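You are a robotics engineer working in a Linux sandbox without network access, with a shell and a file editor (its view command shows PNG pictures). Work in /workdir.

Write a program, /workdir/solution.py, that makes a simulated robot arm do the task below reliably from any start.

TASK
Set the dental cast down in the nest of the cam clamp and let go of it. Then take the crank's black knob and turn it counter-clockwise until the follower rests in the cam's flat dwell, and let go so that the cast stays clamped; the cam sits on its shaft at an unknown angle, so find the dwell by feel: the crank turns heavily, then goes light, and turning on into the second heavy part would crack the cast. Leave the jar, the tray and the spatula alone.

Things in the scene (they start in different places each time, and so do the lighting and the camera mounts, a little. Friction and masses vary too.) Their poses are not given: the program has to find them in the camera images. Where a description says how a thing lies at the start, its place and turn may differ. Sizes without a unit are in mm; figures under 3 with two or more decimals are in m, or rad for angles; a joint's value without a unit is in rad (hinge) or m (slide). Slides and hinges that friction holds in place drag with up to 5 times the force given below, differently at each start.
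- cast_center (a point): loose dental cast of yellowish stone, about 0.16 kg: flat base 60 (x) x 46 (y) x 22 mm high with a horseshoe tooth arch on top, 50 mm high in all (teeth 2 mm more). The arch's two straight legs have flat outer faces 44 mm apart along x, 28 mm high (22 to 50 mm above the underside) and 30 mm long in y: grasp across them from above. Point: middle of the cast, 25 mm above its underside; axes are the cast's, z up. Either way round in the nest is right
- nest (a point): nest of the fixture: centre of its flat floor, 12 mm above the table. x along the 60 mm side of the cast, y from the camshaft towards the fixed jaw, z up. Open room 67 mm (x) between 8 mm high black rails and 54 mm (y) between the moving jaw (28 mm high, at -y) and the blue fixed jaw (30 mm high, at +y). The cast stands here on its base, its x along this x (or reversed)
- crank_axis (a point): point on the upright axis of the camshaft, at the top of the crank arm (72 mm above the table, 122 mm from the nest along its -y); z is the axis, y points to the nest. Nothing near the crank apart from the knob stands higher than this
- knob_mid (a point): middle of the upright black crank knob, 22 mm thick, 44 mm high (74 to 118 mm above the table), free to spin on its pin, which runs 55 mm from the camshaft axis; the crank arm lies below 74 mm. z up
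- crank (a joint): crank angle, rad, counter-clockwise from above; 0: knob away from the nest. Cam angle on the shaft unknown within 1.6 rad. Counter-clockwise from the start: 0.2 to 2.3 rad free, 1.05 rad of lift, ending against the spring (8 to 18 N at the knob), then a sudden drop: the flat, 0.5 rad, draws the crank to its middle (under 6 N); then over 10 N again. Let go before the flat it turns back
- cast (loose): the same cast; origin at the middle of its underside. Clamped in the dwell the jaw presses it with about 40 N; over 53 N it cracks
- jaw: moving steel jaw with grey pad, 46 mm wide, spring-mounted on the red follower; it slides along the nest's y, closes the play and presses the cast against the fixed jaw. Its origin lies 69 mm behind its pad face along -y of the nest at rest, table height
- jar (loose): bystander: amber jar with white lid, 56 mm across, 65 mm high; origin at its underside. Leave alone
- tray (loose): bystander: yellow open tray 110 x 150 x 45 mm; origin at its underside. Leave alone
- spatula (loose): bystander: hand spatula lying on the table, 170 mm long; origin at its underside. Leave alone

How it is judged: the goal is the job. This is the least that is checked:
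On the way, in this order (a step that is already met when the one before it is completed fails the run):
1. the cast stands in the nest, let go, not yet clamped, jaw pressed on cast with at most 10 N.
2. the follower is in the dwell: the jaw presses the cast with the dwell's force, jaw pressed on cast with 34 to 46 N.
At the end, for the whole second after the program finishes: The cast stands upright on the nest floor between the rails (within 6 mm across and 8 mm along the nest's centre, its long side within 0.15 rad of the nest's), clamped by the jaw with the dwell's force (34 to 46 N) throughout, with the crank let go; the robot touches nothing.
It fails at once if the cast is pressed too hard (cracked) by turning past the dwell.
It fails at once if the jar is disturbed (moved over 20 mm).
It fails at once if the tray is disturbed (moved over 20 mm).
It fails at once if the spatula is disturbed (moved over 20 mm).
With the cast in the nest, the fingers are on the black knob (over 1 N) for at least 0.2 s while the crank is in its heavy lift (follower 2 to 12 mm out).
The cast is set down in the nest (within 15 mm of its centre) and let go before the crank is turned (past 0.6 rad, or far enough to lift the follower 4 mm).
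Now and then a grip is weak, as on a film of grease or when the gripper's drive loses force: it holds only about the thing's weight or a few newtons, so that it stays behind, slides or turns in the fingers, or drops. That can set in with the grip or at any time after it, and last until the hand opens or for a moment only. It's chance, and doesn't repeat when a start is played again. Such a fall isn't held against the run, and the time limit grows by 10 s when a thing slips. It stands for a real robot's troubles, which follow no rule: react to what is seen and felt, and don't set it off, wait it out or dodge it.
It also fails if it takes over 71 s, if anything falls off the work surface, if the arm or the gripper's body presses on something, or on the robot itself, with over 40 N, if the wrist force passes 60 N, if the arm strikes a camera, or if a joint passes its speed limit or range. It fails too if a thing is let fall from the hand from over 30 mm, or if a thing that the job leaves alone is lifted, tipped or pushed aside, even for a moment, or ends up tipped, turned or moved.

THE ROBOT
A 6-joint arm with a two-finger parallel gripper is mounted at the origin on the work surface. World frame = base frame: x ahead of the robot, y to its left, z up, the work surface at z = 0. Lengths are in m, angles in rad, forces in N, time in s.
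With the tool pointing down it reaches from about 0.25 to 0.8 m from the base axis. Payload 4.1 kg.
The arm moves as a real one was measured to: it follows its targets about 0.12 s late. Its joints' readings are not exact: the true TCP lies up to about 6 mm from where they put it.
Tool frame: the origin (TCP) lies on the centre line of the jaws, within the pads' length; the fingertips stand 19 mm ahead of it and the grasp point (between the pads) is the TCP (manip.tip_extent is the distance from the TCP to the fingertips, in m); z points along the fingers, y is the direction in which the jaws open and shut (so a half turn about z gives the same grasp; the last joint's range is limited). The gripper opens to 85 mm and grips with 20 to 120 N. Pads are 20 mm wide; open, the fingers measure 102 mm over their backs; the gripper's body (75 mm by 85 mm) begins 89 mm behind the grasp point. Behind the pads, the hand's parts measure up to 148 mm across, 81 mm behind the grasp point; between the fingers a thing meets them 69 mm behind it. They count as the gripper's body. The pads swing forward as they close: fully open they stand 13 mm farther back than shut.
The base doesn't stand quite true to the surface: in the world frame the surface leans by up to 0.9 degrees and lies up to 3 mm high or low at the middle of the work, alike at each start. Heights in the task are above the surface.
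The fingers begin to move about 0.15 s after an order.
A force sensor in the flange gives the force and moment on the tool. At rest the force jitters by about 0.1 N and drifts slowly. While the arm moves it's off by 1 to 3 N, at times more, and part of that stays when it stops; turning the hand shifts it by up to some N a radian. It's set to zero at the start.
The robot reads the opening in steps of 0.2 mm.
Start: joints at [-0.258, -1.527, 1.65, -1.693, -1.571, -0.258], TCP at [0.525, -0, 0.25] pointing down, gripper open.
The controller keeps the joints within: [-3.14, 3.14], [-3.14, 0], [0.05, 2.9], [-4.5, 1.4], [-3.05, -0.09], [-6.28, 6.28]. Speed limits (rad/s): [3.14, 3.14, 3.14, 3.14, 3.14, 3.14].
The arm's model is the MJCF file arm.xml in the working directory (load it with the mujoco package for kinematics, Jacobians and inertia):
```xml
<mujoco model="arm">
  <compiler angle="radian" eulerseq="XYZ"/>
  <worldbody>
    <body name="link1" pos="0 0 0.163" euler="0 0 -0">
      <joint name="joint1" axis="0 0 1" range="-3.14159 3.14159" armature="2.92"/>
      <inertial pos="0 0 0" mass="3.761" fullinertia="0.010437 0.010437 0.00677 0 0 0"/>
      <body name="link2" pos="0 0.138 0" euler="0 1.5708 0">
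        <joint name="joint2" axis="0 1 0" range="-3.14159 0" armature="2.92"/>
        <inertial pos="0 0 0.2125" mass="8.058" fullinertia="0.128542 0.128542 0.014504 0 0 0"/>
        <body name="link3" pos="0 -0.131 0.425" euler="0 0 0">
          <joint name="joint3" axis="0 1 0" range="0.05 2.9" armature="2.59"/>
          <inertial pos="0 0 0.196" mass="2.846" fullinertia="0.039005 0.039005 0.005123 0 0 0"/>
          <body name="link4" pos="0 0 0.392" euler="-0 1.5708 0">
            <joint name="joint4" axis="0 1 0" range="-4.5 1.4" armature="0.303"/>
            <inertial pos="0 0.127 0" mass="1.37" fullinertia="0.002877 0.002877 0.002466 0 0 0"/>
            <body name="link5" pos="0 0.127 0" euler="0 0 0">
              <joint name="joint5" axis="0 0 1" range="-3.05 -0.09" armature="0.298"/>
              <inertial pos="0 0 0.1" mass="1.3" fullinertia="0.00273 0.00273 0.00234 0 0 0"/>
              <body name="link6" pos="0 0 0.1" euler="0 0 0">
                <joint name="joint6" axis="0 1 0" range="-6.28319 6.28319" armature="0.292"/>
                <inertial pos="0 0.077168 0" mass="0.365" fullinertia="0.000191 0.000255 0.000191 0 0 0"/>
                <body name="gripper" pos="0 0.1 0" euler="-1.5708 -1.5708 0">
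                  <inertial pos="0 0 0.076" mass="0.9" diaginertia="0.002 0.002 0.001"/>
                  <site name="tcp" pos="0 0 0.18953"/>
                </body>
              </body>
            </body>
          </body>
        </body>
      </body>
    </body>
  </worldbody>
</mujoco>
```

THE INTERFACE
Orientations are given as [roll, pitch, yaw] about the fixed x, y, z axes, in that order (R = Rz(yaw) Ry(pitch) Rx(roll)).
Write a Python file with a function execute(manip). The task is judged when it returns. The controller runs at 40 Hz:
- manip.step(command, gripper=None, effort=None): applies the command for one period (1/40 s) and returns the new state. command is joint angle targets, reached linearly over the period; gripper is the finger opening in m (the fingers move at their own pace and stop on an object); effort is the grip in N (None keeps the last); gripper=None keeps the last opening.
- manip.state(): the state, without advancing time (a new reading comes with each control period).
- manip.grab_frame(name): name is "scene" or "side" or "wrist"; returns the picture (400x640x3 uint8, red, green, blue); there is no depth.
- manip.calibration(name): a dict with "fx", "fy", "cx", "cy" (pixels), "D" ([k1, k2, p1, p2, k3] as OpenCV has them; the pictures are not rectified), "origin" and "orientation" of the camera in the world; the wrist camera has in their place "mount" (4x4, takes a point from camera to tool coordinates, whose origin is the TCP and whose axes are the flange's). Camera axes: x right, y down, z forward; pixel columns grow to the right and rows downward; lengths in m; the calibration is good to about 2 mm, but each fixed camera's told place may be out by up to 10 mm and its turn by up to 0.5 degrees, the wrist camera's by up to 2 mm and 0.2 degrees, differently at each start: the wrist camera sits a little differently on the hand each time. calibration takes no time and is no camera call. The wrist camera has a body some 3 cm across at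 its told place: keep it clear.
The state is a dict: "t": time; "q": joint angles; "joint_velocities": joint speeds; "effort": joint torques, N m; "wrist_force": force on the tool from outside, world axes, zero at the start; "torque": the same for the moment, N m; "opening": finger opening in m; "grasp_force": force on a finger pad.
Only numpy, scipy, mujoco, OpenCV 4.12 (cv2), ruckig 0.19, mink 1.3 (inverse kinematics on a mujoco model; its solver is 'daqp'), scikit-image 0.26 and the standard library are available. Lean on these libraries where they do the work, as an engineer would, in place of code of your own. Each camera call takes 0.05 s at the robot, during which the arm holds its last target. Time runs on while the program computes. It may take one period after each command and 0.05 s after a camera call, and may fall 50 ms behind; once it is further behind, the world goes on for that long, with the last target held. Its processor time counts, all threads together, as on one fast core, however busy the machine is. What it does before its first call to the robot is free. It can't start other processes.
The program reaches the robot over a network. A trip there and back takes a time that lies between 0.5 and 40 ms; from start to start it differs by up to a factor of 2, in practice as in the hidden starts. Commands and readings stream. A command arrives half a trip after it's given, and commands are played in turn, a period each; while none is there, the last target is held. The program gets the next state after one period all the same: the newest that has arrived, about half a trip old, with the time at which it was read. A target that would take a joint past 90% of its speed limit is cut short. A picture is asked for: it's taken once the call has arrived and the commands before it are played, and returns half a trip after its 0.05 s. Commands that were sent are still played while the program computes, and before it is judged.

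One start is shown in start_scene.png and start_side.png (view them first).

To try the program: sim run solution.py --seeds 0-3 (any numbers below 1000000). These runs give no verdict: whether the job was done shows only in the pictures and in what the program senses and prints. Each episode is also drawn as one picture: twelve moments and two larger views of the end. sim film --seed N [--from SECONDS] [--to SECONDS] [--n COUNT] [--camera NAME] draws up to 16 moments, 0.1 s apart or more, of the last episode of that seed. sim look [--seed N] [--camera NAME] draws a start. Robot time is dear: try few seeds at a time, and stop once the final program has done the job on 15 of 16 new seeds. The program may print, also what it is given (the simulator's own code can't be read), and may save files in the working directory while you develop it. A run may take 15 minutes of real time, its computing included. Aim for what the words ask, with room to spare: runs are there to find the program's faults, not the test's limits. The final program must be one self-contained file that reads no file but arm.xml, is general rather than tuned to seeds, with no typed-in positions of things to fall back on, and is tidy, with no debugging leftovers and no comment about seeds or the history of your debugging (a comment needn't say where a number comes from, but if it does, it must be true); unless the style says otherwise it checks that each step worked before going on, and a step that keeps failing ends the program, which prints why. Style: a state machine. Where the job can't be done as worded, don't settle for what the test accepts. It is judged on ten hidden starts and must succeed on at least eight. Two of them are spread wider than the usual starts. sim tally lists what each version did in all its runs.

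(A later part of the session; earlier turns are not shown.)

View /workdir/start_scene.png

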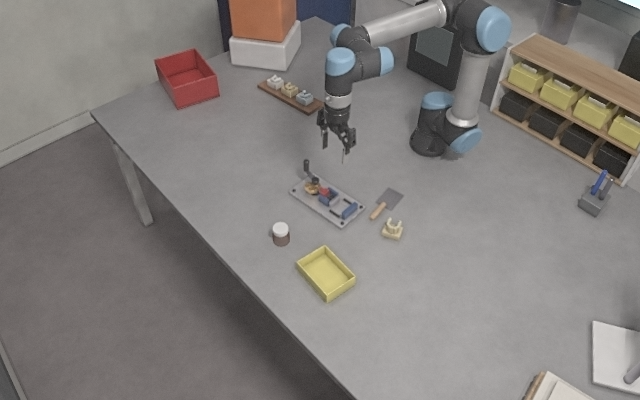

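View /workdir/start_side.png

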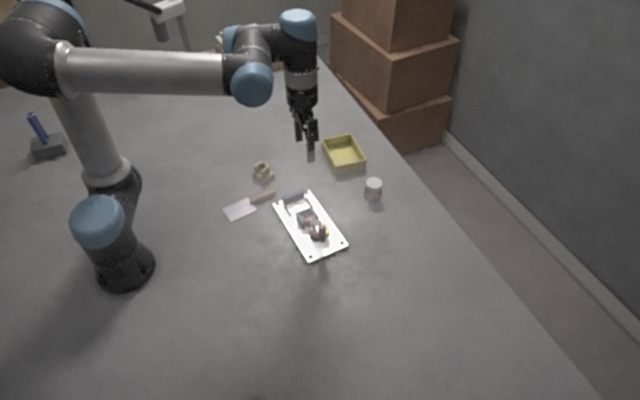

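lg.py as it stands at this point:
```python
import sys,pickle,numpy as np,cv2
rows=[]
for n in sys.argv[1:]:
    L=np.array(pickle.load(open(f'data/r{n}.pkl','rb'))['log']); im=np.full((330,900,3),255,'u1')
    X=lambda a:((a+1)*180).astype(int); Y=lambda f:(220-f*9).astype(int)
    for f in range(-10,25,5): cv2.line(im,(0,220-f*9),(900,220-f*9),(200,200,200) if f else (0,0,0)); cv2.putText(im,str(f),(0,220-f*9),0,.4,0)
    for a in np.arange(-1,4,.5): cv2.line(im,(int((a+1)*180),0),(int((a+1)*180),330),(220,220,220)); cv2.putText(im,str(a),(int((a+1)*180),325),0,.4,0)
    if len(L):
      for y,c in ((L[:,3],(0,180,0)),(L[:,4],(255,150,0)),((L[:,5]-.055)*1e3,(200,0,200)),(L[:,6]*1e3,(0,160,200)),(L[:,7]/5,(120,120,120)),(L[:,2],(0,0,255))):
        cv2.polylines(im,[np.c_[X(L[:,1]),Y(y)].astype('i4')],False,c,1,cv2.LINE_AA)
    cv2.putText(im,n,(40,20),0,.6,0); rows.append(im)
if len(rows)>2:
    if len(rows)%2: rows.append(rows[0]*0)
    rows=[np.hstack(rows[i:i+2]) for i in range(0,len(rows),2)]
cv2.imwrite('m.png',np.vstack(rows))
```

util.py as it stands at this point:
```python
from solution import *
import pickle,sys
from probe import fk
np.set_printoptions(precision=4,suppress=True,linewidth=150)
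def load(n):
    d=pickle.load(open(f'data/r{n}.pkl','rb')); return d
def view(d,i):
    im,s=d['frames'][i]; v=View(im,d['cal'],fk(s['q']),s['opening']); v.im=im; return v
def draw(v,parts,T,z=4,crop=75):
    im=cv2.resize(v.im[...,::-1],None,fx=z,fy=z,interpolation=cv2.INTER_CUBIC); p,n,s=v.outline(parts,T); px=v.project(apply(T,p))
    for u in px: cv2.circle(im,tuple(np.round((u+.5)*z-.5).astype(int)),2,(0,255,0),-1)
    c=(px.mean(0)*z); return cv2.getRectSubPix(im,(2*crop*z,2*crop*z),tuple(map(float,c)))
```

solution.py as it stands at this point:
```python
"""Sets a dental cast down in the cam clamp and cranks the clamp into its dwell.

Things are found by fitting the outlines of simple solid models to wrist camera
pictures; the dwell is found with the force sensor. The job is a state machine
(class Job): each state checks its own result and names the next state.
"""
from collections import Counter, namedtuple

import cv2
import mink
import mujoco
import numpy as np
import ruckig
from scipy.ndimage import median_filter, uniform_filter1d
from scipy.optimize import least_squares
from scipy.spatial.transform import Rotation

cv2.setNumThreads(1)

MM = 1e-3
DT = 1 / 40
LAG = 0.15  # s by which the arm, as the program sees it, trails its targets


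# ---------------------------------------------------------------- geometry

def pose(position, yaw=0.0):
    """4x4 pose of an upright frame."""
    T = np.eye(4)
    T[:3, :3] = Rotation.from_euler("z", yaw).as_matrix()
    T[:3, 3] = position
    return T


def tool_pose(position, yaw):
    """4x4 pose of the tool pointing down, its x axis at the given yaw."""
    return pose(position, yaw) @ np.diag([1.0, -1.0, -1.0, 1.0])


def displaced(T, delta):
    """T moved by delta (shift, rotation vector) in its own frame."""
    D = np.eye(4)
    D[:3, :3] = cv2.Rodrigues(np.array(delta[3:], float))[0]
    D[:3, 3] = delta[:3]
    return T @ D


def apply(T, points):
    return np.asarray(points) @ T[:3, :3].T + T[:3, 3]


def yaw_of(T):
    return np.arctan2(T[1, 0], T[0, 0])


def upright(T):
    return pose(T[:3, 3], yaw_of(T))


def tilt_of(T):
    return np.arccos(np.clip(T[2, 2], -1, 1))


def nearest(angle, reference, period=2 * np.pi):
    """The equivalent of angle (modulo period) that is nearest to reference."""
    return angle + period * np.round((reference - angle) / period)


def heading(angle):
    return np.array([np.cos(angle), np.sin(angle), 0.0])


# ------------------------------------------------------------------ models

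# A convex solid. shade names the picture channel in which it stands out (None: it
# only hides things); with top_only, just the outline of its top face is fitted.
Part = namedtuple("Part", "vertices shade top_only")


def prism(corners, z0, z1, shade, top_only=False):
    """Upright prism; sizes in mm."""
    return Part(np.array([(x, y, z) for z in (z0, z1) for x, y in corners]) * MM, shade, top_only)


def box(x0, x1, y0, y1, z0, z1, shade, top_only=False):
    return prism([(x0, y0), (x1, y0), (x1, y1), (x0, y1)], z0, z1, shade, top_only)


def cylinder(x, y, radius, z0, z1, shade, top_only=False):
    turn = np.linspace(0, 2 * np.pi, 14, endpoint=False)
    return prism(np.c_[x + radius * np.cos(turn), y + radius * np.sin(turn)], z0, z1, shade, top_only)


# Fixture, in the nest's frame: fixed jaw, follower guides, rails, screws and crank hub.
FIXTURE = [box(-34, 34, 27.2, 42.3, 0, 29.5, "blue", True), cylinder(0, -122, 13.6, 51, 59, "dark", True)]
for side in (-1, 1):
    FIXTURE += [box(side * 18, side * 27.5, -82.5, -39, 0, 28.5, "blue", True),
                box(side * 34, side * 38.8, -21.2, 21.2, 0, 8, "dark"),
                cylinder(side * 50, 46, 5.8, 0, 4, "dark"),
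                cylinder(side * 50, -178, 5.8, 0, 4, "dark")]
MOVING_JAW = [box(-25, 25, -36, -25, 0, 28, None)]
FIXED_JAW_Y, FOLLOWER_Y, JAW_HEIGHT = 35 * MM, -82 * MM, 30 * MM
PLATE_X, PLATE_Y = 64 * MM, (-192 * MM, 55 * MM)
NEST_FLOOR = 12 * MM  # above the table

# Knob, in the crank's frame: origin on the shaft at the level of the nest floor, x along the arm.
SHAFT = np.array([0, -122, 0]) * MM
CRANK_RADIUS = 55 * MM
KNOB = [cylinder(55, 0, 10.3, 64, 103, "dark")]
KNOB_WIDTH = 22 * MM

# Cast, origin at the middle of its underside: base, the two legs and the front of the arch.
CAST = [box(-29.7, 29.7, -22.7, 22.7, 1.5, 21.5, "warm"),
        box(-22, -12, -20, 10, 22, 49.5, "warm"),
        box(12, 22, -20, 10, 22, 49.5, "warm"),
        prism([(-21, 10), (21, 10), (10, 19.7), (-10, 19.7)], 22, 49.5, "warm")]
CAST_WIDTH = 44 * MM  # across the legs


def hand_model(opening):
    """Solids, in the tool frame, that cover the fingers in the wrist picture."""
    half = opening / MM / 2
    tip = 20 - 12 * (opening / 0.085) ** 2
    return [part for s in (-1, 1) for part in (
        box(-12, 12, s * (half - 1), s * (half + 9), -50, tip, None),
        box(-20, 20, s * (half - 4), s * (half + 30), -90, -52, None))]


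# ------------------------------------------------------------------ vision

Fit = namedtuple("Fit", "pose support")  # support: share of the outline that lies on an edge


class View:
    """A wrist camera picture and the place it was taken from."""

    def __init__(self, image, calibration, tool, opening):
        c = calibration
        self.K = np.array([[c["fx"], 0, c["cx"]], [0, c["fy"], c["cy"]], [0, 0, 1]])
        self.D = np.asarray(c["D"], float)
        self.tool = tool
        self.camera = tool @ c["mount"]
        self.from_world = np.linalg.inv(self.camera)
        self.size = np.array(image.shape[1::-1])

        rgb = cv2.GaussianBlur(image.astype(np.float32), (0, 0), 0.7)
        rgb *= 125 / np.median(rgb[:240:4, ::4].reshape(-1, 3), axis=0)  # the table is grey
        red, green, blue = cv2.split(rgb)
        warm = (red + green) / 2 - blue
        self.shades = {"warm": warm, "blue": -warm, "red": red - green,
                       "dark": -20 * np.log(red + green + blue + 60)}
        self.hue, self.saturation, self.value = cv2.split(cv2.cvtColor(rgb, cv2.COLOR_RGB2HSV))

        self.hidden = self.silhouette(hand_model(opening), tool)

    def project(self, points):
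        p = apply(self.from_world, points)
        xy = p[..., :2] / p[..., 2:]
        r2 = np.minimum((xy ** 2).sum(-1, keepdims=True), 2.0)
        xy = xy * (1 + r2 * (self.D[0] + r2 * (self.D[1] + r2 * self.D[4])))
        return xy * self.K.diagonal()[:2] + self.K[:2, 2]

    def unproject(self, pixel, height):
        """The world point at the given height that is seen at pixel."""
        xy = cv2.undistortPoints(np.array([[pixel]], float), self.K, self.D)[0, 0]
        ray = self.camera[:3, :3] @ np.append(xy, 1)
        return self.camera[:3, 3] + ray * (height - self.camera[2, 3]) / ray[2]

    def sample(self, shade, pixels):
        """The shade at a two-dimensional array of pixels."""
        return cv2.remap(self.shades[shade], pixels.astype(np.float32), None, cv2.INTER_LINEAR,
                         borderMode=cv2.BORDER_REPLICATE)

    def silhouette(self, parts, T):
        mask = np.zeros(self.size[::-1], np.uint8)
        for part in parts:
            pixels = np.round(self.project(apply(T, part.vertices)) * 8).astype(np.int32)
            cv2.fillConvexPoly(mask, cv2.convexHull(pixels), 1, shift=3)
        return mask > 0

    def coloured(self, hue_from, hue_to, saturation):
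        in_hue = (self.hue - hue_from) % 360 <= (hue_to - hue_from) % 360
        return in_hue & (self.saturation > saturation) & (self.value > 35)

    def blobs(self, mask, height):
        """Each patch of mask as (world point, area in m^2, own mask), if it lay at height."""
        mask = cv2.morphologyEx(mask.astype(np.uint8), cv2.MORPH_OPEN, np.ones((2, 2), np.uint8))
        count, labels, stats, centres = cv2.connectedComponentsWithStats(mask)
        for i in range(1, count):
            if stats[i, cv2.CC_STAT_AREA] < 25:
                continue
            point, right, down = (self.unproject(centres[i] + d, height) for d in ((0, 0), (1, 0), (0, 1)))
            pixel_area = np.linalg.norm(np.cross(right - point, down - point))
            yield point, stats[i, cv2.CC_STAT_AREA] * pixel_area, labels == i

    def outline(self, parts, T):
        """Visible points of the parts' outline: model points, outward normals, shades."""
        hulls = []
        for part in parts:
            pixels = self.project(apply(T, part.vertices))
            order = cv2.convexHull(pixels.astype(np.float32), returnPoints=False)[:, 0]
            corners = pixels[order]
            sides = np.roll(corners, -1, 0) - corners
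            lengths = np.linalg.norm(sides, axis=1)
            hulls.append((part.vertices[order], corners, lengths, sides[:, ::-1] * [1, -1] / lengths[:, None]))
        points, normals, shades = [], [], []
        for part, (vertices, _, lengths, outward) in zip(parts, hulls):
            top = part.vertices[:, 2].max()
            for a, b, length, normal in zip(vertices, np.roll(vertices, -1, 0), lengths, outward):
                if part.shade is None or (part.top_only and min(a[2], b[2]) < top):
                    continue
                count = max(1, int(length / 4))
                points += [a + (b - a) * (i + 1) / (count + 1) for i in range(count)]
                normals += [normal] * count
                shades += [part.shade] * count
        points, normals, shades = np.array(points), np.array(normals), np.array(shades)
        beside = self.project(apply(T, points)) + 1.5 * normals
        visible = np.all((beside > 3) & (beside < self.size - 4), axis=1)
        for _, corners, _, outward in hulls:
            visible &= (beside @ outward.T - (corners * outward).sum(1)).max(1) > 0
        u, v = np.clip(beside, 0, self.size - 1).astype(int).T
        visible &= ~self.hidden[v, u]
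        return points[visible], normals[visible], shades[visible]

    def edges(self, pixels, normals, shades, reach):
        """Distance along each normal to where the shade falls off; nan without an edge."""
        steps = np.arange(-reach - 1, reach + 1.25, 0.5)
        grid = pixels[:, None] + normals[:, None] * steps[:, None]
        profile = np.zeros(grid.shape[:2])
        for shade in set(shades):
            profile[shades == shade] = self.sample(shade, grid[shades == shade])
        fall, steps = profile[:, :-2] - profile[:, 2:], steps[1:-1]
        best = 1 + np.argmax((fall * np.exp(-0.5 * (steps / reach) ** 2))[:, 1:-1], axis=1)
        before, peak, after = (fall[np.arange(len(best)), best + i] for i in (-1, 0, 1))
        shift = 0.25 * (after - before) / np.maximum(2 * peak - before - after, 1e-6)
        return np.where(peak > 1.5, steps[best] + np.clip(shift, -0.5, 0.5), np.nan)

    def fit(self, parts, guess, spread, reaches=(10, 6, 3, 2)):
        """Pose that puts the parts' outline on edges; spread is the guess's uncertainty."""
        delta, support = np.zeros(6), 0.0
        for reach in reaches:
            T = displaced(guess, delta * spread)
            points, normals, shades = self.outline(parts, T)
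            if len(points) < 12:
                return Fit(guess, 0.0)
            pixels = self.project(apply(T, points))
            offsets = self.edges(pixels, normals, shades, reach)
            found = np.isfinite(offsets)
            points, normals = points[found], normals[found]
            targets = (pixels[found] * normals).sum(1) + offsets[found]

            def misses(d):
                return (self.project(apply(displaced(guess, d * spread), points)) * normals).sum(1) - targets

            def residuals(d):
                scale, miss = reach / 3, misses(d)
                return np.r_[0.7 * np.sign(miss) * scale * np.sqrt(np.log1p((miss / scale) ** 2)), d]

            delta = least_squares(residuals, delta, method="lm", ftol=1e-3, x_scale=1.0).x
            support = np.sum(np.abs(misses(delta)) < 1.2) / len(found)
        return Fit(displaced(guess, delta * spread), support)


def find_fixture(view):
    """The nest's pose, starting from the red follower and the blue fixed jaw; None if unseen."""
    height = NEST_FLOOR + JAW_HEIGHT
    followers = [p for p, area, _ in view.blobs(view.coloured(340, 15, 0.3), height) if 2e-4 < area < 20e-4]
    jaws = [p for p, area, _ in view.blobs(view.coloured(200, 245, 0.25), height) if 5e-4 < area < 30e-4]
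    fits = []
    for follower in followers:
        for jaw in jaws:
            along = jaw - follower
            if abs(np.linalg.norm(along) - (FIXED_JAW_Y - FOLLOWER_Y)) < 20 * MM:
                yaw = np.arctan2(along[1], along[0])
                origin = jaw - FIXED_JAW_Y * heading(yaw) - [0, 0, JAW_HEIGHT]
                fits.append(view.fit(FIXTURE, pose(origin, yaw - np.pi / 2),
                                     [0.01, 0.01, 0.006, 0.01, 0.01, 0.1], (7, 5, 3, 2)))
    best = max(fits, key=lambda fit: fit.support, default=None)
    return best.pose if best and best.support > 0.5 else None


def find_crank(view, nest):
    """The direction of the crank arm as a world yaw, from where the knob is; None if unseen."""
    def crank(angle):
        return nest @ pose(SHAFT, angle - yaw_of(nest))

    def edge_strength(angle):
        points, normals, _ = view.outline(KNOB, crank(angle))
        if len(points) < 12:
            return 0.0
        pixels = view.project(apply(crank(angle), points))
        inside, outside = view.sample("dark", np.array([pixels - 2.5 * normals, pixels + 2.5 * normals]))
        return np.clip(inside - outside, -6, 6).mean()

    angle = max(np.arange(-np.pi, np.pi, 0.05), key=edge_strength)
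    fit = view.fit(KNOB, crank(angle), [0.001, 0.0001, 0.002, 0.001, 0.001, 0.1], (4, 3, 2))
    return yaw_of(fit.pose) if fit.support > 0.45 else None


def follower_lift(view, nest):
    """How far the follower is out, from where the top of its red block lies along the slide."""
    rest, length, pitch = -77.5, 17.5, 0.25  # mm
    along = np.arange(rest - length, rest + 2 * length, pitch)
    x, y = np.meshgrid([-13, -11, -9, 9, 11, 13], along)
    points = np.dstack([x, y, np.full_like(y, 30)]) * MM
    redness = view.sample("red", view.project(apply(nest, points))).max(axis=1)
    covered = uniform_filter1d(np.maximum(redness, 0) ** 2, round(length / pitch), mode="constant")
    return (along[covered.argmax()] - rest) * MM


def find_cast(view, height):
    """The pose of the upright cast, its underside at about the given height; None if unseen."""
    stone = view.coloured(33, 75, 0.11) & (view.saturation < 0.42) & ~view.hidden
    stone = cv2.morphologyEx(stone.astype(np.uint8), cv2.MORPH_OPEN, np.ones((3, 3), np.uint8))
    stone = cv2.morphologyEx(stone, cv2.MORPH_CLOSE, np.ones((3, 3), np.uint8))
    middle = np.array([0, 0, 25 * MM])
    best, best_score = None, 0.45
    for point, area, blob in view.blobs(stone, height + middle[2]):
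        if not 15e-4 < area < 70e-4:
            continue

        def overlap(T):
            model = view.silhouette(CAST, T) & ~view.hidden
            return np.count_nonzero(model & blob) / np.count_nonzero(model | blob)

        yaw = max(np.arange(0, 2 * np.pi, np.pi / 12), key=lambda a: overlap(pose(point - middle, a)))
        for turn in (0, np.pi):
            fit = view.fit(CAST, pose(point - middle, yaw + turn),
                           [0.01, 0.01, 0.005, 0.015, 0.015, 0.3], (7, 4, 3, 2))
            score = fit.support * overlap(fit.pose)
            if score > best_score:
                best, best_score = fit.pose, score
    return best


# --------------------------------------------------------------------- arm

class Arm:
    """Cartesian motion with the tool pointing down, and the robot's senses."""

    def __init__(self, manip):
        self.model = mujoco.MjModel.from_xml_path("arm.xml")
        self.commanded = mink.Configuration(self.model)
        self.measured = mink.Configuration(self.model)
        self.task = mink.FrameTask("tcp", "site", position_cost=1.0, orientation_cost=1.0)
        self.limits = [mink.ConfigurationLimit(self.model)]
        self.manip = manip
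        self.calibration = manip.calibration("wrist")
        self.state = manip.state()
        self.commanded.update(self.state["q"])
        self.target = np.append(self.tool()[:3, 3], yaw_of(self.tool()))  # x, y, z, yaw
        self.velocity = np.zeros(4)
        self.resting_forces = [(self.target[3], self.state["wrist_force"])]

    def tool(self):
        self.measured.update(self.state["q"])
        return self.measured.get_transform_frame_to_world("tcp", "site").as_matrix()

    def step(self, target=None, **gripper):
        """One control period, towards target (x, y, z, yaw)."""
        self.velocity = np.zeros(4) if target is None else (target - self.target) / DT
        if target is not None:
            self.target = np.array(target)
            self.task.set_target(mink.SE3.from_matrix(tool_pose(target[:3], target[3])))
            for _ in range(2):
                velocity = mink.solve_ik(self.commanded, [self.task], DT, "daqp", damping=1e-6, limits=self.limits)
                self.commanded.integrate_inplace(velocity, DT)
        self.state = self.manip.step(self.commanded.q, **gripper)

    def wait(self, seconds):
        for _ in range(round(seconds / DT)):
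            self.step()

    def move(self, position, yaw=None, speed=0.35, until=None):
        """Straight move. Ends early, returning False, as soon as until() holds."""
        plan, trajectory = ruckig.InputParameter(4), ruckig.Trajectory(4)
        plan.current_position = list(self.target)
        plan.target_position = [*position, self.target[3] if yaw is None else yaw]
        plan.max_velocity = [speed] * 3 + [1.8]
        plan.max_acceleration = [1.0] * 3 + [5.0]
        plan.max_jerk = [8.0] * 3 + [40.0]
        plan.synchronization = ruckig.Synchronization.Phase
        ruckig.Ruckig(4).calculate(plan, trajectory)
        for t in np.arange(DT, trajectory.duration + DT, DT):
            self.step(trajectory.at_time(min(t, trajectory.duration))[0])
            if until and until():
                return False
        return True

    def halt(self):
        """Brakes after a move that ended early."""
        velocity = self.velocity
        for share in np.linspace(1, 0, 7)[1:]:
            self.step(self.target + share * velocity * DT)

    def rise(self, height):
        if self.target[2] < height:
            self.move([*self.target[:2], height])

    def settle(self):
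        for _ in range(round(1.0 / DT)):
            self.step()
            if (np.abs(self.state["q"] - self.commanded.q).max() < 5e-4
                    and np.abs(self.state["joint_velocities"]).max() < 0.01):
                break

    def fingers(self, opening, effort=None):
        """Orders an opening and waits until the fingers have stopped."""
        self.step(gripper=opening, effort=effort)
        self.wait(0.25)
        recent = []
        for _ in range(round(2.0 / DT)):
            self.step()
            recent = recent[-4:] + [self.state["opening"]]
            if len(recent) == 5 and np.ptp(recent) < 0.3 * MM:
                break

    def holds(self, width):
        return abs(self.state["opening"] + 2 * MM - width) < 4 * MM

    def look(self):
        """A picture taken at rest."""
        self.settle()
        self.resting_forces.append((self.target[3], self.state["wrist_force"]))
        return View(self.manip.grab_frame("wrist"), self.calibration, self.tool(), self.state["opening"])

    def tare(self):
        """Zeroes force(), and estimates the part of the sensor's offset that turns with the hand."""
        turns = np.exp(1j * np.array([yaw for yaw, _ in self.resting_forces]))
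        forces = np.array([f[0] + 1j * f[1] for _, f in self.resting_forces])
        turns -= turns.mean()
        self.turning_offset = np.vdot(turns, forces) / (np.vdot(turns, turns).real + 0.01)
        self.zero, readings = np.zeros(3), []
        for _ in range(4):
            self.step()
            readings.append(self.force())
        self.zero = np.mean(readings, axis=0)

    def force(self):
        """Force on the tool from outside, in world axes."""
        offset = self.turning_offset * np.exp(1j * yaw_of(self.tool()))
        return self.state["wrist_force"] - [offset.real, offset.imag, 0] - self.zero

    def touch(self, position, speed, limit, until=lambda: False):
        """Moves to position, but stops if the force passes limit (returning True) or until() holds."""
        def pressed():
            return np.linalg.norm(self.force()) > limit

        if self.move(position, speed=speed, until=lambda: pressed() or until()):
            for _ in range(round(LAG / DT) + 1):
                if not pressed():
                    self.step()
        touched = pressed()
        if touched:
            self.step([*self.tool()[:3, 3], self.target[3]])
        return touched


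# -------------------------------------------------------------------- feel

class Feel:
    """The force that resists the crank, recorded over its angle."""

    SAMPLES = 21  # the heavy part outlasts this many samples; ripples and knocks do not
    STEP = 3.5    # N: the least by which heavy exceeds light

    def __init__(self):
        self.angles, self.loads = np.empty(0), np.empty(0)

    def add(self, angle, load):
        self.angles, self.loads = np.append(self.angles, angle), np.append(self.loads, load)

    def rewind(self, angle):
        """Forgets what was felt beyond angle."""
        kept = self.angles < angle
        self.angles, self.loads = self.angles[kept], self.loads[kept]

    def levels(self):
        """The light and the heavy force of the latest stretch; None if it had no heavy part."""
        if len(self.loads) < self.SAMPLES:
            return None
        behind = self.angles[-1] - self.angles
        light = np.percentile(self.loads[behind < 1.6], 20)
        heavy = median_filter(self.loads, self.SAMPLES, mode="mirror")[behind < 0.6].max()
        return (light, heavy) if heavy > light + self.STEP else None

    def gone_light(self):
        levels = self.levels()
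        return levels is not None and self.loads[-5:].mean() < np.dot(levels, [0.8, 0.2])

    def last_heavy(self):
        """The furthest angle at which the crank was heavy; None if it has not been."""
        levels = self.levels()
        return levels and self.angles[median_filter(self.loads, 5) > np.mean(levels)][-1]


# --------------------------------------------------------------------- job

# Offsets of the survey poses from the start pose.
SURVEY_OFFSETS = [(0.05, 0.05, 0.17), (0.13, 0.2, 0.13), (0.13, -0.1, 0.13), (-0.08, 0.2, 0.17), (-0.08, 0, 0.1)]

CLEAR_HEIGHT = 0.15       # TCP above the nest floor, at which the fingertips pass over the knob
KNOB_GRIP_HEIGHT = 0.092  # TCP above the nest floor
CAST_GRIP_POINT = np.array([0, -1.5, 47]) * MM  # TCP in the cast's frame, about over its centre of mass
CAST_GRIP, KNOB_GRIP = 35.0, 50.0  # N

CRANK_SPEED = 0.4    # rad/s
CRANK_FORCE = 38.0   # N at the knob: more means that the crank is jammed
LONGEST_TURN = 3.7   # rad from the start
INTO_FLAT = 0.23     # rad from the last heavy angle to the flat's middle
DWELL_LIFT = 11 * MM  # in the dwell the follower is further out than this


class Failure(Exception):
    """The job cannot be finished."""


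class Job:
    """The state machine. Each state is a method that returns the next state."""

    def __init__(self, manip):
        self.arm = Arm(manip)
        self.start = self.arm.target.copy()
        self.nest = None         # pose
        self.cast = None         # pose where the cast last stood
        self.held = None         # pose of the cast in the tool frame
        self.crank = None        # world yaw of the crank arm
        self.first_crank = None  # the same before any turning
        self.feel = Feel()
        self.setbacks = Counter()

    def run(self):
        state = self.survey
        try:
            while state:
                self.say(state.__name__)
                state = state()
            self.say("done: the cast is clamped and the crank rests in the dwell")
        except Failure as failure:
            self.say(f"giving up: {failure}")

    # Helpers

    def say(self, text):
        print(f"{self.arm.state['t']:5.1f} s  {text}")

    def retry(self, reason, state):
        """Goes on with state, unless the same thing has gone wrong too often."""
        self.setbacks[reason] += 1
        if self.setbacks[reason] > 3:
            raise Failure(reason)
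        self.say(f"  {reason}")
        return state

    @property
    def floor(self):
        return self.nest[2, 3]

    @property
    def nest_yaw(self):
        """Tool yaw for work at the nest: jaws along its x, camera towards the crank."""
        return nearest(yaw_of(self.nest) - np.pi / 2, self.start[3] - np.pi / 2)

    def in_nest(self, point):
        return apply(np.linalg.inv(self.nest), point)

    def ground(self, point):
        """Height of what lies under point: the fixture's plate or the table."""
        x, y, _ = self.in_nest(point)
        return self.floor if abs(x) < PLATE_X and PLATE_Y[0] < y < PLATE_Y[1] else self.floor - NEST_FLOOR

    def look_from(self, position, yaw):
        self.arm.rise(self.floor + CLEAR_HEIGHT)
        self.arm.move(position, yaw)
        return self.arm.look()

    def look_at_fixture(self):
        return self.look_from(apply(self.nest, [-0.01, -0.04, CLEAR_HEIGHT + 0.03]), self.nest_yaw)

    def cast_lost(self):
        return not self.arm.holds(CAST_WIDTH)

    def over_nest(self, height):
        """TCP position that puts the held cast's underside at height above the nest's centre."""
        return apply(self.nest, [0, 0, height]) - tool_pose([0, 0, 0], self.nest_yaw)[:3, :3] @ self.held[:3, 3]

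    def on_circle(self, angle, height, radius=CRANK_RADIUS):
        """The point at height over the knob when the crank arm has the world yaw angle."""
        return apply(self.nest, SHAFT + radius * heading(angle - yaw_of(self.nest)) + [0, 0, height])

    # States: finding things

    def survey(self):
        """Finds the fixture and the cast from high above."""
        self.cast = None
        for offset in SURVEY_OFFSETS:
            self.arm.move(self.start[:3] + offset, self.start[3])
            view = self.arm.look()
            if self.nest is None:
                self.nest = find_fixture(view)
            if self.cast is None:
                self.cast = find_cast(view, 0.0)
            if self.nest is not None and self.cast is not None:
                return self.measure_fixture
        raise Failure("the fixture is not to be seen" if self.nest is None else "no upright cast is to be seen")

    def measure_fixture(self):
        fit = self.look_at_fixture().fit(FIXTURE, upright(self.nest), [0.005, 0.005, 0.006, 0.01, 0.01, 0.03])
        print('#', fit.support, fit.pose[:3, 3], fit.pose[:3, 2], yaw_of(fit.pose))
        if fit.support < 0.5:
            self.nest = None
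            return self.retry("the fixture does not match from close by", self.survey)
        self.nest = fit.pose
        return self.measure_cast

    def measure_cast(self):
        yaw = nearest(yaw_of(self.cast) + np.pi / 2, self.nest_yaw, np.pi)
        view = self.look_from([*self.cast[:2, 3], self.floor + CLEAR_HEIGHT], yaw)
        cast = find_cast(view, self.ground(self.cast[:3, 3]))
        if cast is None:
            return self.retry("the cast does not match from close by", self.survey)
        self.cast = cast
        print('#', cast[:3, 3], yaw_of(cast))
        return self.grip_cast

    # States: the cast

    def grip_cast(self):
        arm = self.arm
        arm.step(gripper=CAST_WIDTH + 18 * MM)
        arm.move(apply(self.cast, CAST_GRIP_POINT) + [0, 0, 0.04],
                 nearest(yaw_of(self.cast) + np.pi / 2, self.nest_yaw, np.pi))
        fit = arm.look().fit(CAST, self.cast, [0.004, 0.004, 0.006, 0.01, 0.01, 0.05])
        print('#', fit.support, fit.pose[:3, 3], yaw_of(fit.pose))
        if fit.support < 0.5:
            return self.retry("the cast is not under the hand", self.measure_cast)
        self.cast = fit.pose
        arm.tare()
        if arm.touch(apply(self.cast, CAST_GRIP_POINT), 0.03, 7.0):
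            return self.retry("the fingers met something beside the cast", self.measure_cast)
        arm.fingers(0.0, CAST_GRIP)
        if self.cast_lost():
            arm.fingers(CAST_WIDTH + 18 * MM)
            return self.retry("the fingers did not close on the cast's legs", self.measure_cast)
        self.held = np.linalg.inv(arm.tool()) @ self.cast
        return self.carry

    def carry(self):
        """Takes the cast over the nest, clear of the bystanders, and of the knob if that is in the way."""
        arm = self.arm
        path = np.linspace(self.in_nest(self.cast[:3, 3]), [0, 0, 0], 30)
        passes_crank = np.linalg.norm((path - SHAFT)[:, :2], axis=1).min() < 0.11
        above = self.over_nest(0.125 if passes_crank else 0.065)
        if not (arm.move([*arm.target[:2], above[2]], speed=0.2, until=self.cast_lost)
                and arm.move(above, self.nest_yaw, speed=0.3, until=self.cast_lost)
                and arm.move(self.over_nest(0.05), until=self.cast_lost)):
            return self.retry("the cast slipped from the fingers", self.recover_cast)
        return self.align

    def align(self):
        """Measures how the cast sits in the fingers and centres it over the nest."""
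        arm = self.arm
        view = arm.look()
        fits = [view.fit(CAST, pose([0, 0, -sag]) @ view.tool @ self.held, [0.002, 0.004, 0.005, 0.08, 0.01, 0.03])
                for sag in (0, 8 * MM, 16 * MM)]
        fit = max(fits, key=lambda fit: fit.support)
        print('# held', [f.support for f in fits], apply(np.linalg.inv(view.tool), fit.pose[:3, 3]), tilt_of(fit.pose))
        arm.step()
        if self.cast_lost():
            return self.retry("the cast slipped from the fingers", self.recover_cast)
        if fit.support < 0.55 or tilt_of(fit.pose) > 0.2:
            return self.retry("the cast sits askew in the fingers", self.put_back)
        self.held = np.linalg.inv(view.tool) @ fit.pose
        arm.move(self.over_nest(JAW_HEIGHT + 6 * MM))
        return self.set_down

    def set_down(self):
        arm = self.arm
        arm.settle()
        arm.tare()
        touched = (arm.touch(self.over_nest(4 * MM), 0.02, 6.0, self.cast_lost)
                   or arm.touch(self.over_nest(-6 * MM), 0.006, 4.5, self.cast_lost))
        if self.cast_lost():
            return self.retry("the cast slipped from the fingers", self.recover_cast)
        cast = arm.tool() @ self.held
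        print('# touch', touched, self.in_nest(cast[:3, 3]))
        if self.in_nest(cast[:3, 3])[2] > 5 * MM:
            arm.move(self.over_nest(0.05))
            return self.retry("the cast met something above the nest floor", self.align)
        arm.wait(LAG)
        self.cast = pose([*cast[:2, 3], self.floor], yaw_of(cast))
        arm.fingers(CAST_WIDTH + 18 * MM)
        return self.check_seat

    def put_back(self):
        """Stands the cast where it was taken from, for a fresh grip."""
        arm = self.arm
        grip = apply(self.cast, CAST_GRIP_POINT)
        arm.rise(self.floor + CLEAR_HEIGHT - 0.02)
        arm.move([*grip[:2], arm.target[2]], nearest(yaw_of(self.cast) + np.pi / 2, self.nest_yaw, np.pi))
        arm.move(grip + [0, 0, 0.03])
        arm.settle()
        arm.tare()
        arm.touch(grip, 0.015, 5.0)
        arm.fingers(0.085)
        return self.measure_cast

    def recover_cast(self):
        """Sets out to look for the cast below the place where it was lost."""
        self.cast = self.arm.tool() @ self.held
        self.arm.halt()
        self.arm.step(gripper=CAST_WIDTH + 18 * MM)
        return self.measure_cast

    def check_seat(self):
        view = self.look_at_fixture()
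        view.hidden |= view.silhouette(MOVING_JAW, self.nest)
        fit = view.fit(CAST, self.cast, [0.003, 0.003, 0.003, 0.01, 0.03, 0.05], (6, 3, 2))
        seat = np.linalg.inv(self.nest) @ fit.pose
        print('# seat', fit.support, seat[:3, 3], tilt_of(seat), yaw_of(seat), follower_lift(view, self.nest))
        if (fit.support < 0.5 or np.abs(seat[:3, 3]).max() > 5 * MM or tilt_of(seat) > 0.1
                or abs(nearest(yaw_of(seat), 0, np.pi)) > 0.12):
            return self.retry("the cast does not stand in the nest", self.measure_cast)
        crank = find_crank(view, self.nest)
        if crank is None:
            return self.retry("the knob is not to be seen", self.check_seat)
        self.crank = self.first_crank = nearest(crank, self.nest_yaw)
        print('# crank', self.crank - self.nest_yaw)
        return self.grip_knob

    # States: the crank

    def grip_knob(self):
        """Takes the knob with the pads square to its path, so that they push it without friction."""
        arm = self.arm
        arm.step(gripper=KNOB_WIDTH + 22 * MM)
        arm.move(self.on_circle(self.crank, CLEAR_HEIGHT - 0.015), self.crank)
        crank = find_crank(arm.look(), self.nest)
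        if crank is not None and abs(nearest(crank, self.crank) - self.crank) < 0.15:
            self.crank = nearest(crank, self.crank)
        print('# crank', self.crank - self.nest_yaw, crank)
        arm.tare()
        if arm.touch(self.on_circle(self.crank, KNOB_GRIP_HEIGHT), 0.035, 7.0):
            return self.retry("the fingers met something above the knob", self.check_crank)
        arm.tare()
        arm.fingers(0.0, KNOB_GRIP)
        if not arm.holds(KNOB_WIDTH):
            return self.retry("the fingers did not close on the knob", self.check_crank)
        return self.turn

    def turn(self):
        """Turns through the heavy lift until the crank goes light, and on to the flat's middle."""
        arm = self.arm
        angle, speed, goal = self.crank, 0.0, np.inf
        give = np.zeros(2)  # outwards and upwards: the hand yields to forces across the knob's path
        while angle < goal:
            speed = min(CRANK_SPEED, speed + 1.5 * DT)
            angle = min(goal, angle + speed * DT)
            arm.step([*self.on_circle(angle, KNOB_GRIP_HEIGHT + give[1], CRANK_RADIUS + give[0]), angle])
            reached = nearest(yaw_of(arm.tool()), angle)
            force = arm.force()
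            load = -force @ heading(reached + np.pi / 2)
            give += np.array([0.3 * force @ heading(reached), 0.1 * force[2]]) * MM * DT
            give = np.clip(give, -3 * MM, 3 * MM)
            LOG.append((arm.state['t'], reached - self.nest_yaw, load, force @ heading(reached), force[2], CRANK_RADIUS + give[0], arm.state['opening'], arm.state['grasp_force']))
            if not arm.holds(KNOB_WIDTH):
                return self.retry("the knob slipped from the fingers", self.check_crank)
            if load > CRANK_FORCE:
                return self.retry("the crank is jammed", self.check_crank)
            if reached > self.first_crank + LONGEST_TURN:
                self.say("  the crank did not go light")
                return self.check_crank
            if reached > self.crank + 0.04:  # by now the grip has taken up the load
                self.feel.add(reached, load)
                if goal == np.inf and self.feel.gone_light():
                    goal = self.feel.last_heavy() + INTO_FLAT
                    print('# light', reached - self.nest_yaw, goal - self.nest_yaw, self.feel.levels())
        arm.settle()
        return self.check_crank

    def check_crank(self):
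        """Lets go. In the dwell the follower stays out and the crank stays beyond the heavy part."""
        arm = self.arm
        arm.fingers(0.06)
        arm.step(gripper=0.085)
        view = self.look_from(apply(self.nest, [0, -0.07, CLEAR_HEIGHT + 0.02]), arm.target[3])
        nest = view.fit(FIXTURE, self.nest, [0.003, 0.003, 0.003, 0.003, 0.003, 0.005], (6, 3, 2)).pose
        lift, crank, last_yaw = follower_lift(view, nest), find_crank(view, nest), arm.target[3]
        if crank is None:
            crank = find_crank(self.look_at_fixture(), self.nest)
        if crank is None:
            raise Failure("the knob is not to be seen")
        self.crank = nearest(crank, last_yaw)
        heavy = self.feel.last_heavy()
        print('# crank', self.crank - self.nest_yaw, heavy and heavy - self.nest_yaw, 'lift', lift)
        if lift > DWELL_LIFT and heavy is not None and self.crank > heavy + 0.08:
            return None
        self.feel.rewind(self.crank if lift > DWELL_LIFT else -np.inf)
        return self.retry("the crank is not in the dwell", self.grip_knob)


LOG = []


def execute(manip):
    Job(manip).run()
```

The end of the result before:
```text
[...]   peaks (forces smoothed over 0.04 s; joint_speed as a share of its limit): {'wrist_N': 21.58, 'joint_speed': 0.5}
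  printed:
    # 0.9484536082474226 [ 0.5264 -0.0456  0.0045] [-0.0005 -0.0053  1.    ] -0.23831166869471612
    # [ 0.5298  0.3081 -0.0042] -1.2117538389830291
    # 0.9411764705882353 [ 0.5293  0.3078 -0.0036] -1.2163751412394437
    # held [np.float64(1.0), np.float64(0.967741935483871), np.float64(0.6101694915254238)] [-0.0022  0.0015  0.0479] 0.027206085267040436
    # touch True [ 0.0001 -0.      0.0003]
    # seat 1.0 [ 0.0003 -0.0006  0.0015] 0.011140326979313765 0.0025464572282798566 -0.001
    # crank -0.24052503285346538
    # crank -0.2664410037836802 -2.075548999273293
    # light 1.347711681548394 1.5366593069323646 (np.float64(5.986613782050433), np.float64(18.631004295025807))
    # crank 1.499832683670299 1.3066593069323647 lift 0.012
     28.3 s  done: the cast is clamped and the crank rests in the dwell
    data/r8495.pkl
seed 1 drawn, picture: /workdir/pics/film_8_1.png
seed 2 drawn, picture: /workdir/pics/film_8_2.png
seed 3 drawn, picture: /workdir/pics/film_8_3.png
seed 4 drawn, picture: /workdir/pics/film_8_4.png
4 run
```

```bash
cd /workdir; python lg.py 8613 8657 8830 8495; cp m.png m2.png; python - <<'E'
import pickle,cv2,numpy as np
R=[]
for n,idx in (('8657',(0,5,8)),('8613',(5,6,7)),('8830',(5,6,7)),('8495',(5,6,7))):
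    d=pickle.load(open(f'data/r{n}.pkl','rb')); R.append(np.hstack([d['frames'][i][0][...,::-1] for i in idx]))
cv2.imwrite('m.png',np.vstack(R))
E
```

View /workdir/m.png

View /workdir/m2.png

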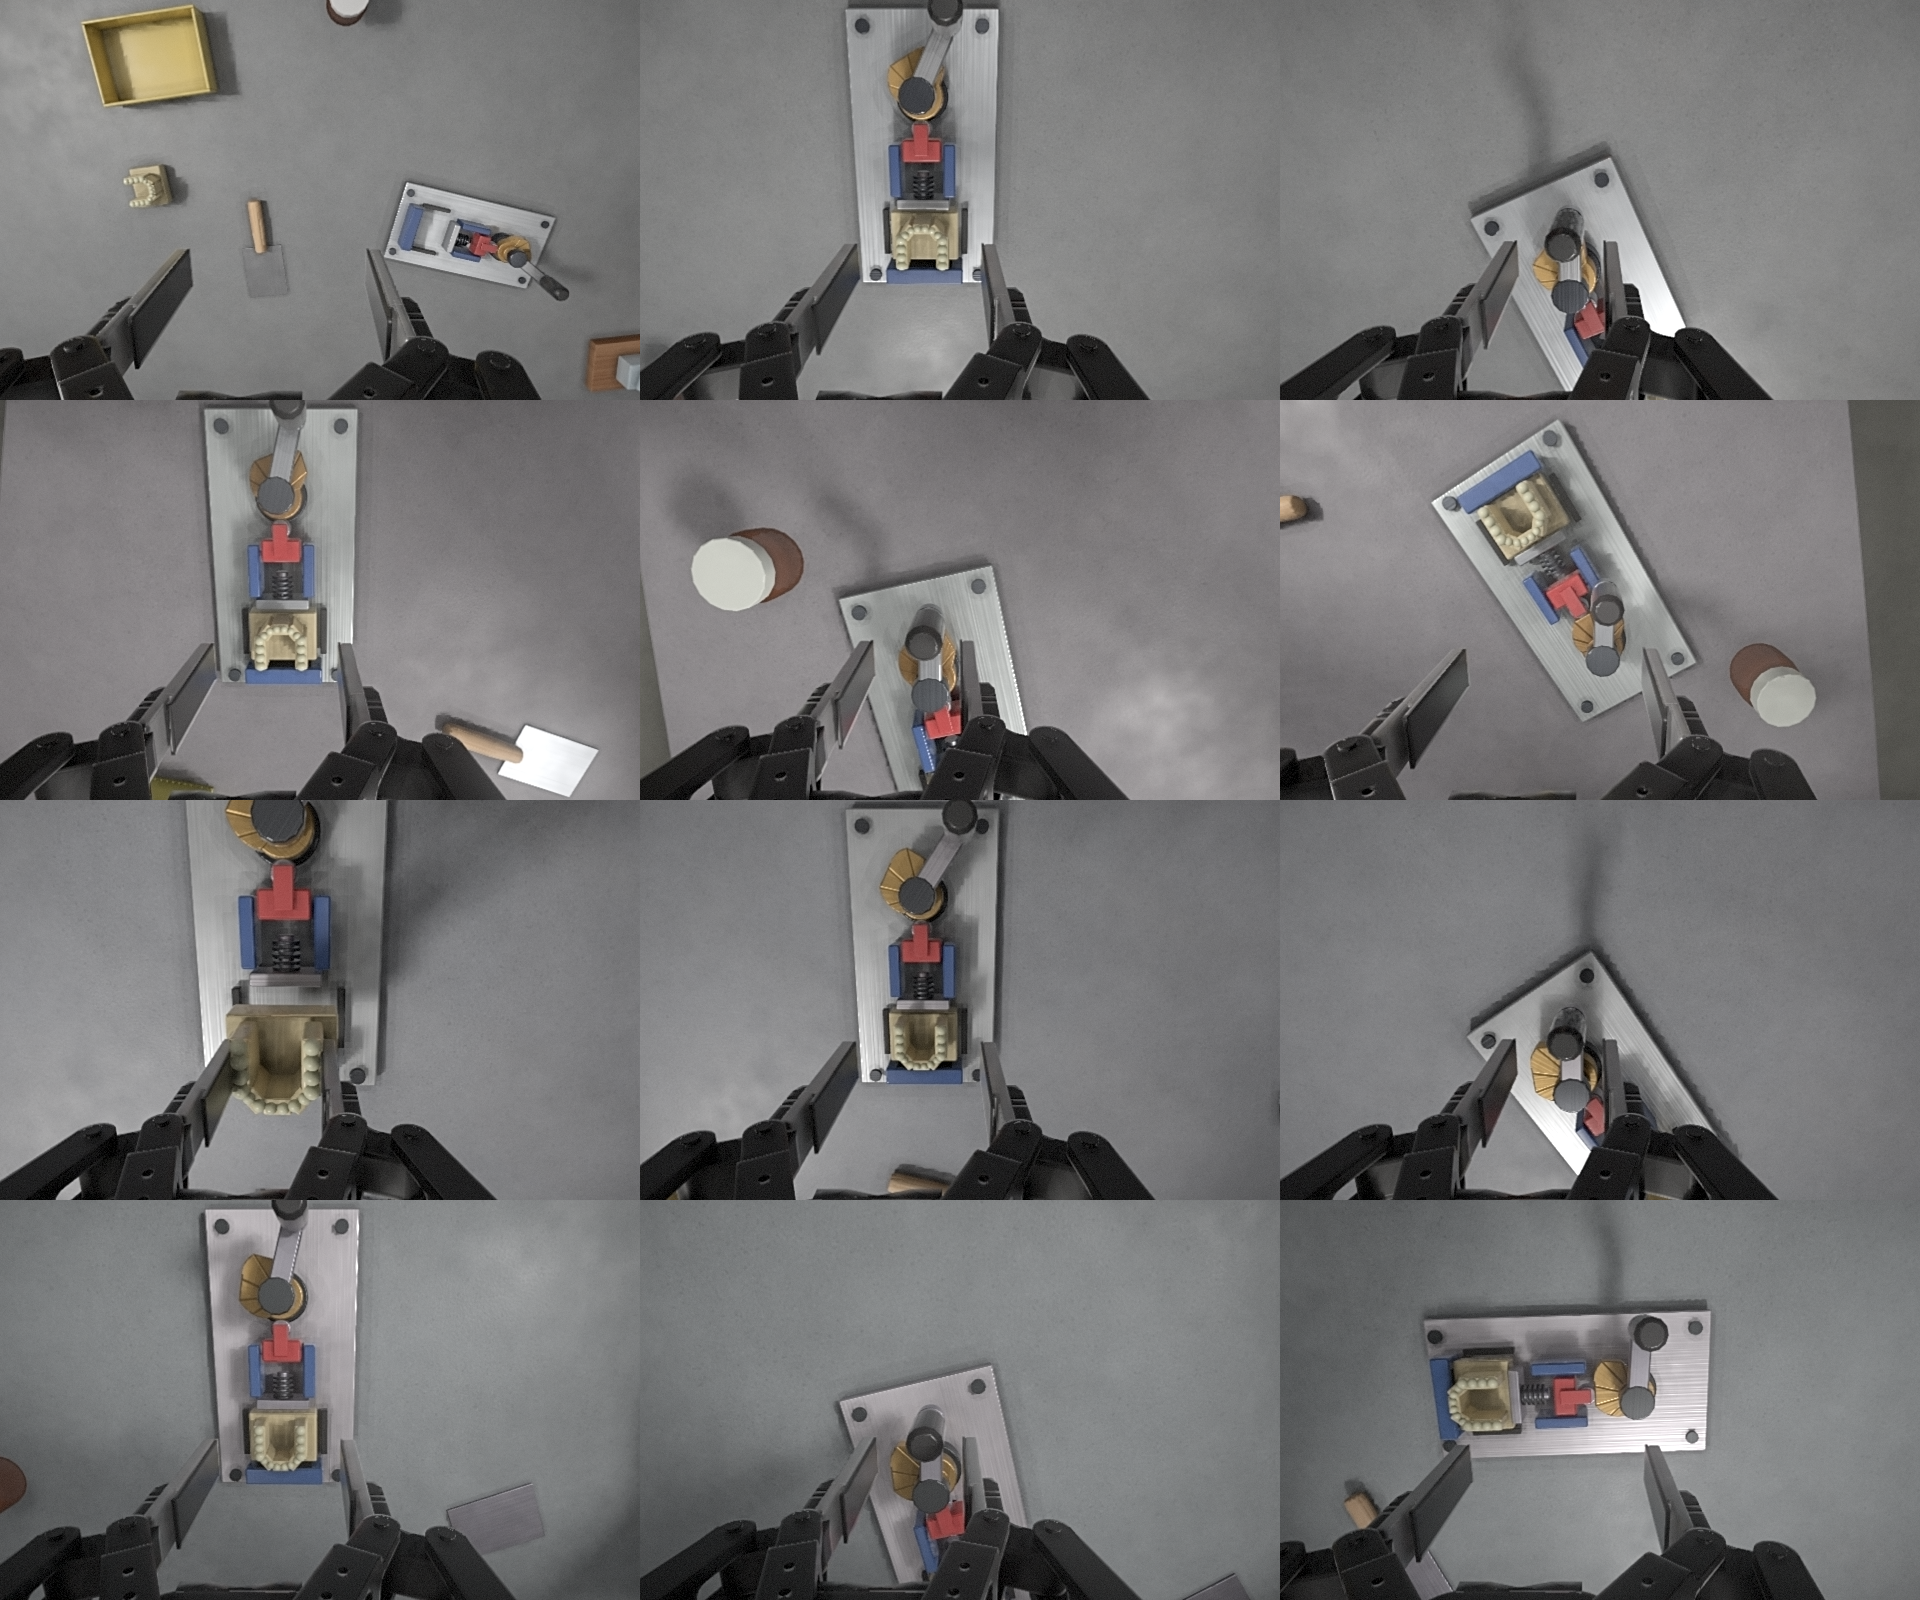

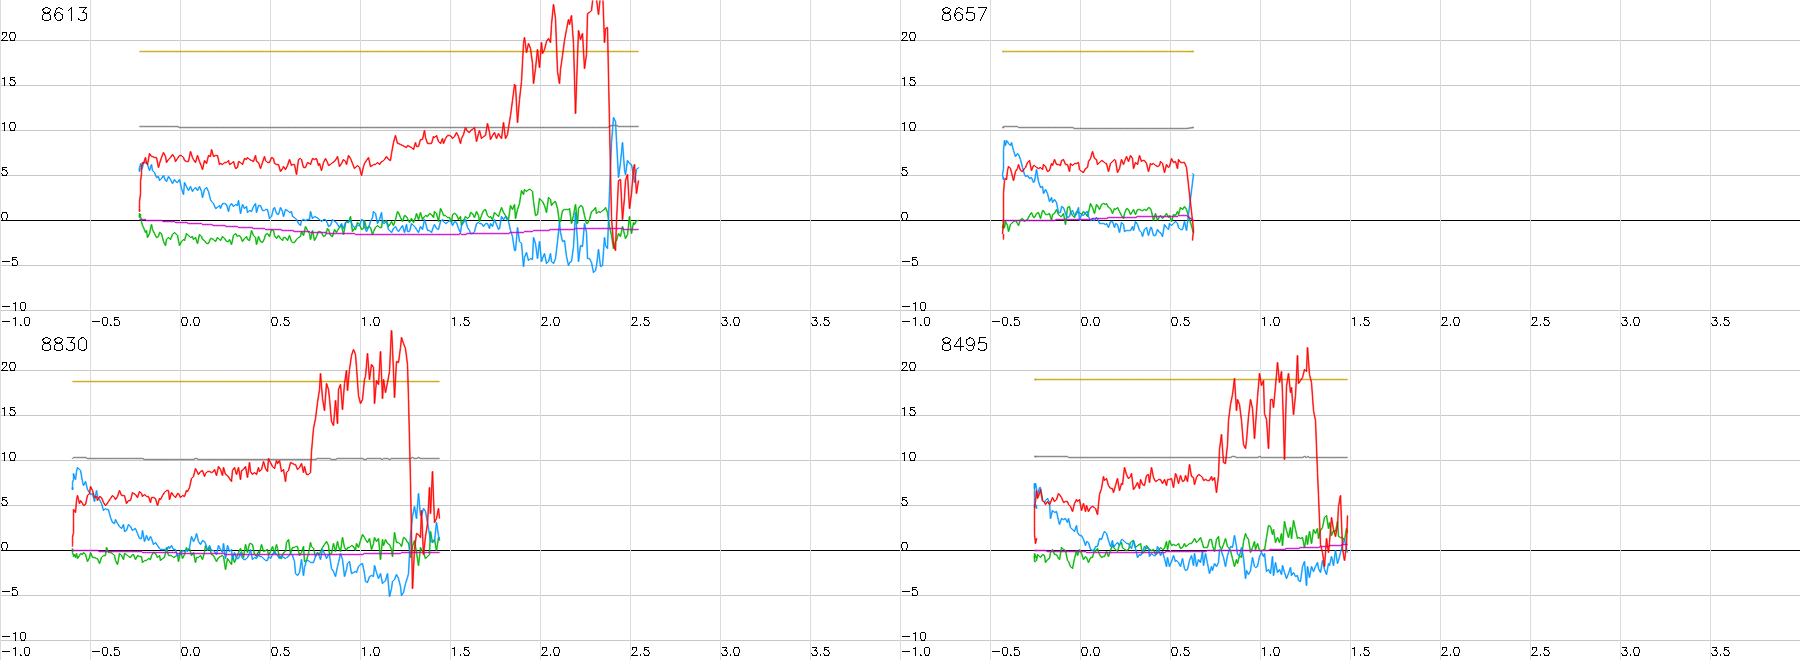

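```bash
cd /workdir; python - <<'E'
s=open('solution.py').read()
def rep(a,b):
    global s
    assert s.count(a)==1,(a,s.count(a)); s=s.replace(a,b)
a=s.index('def find_crank'); b=s.index('def follower_lift')
s=s[:a]+'''def find_crank(view, nest):
    """The direction of the crank arm as a world yaw, from the knob's dark top; None if unseen."""
    angles = np.arange(-np.pi, np.pi, 0.01)
    centres = SHAFT + CRANK_RADIUS * heading(angles) + [0, 0, KNOB_TOP]
    around = heading(np.linspace(0, 2 * np.pi, 24, endpoint=False))
    rings = [view.project(apply(nest, centres[:, None] + radius * MM * around)) for radius in (5, 9, 12.5)]
    core, rim, outside = (view.sample("dark", ring) for ring in rings)
    score = (np.clip(rim - outside, -4, 6) * view.sees(rings[2])).mean(axis=1)
    score += np.minimum(np.percentile(np.hstack([core, rim]), 15, axis=1), 6)
    best = uniform_filter1d(score, 5, mode="wrap").argmax()
    SC.append(score)
    return yaw_of(nest) + angles[best] if score[best] > 6 else None


'''+s[b:]
rep('''    return np.array([np.cos(angle), np.sin(angle), 0.0])''','''    return np.stack([np.cos(angle), np.sin(angle), np.zeros_like(angle)], axis=-1)''')
rep('-20 * np.log(red + green + blue + 60)}','-20 * np.log((red + green + blue + 60) / (3 * GREY + 60))}')
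rep('rgb *= 125 /','rgb *= GREY /')
rep('  # the table is grey','')
rep('Fit = namedtuple','GREY = 125  # pictures are balanced so that the table has this level in every colour\n\nFit = namedtuple')
rep('''        visible = np.all((beside > 3) & (beside < self.size - 4), axis=1)
''','''        visible = self.sees(beside)
''')
rep('''        u, v = np.clip(beside, 0, self.size - 1).astype(int).T
        visible &= ~self.hidden[v, u]
''','')
rep('''    def sample(self''','''    def sees(self, pixels):
        """Which pixels lie inside the picture and are not hidden."""
        index = np.clip(pixels, 0, self.size - 1).astype(int)
        inside = np.all((pixels > 3) & (pixels < self.size - 4), axis=-1)
        return inside & ~self.hidden[index[..., 1], index[..., 0]]

    def sample(self''')
rep('''# Knob, in the crank's frame: origin on the shaft at the level of the nest floor, x along the arm.
''','''# Crank, in the nest's frame.
''')
rep('KNOB = [cylinder(55, 0, 10.3, 64, 103, "dark")]\n','KNOB_TOP = 103 * MM  # of the rim below its chamfer\n')
rep('LOG = []','LOG = []\nSC = []')
rep('-77.5, 17.5','-78, 17.5'); rep('DWELL_LIFT = 11 * MM','DWELL_LIFT = 10.5 * MM')
open('solution.py','w').write(s)
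E
cat > t3.py <<'E'
from util import *
import solution
for n in sys.argv[1:]:
    d=load(n); nest=None
    for i in range(len(d['frames'])):
        v=view(d,i)
        if nest is None:
            nest=find_fixture(v)
        if nest is None: continue
        f=v.fit(FIXTURE,nest,[.003,.003,.003,.005,.005,.01],(6,3,2))
        if f.support>.85 and i<3: nest=f.pose
        k=find_crank(v,nest); sc=SC[-1]; b=sc.argmax(); far=np.abs((np.arange(len(sc))-b+314)%629-314)>30
        print(n,i,round(f.support,2),None if k is None else round(nearest(k-yaw_of(nest)+np.pi/2,1),3),sc.max().round(1),sc[far].max().round(1))
E
python t3.py 8522 8613 8657 8830 8495
```

```text
8522 0 0.92 -0.571 10.1 9.1
8522 1 0.94 -0.581 10.2 9.3
8522 2 0.0 None 6.0 6.0
8522 3 0.0 None 6.0 6.0
8522 4 0.74 3.089 8.4 6.8
8522 5 0.92 -0.581 10.3 9.2
8522 6 0.96 -0.591 10.9 8.0
8522 7 0.9 2.759 11.8 4.7
8613 0 0.91 -0.211 11.1 4.9
8613 1 0.88 -0.221 8.2 7.8
8613 2 0.88 None 3.5 3.5
8613 3 0.0 None 5.4 5.4
8613 4 0.68 3.309 7.5 4.3
8613 5 0.9 3.359 8.6 8.5
8613 6 0.79 2.489 7.8 6.3
8613 7 0.83 2.599 10.7 3.6
8657 0 0.98 -0.421 9.9 5.7
8657 1 0.99 -0.421 9.2 8.8
8657 2 0.0 None 3.1 3.1
8657 3 0.0 None 3.5 3.5
8657 4 0.77 3.459 8.4 8.1
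8657 5 0.99 -0.421 9.2 8.8
8657 6 0.96 -0.051 7.2 6.5
8657 7 0.98 -0.291 6.1 5.0
8657 8 0.89 -0.431 10.6 7.6
8657 9 0.92 0.629 12.0 8.6
8657 10 0.86 3.479 7.5 7.1
8657 11 0.91 0.629 11.9 8.4
8657 12 0.85 3.479 7.7 7.5
8657 13 0.93 0.619 12.0 7.7
8830 0 0.9 -0.591 10.1 7.8
8830 1 0.86 -0.591 9.8 8.7
8830 2 0.94 -0.591 9.3 8.8
8830 3 0.0 None 6.0 6.0
8830 4 0.0 None 2.1 2.1
8830 5 0.75 3.219 7.5 6.1
8830 6 0.99 -0.601 9.7 8.6
8830 7 0.91 -1.011 9.0 7.8
8830 8 0.87 1.479 11.4 7.2
8495 0 0.97 -0.241 9.0 7.3
8495 1 0.95 3.339 8.4 8.2
8495 2 0.0 None -0.9 -0.9
8495 3 0.0 None -0.4 -0.4
8495 4 0.69 None 6.3 6.0
8495 5 0.91 -0.241 8.8 8.5
8495 6 0.83 -0.271 10.1 7.5
8495 7 0.9 None 4.5 4.1
```

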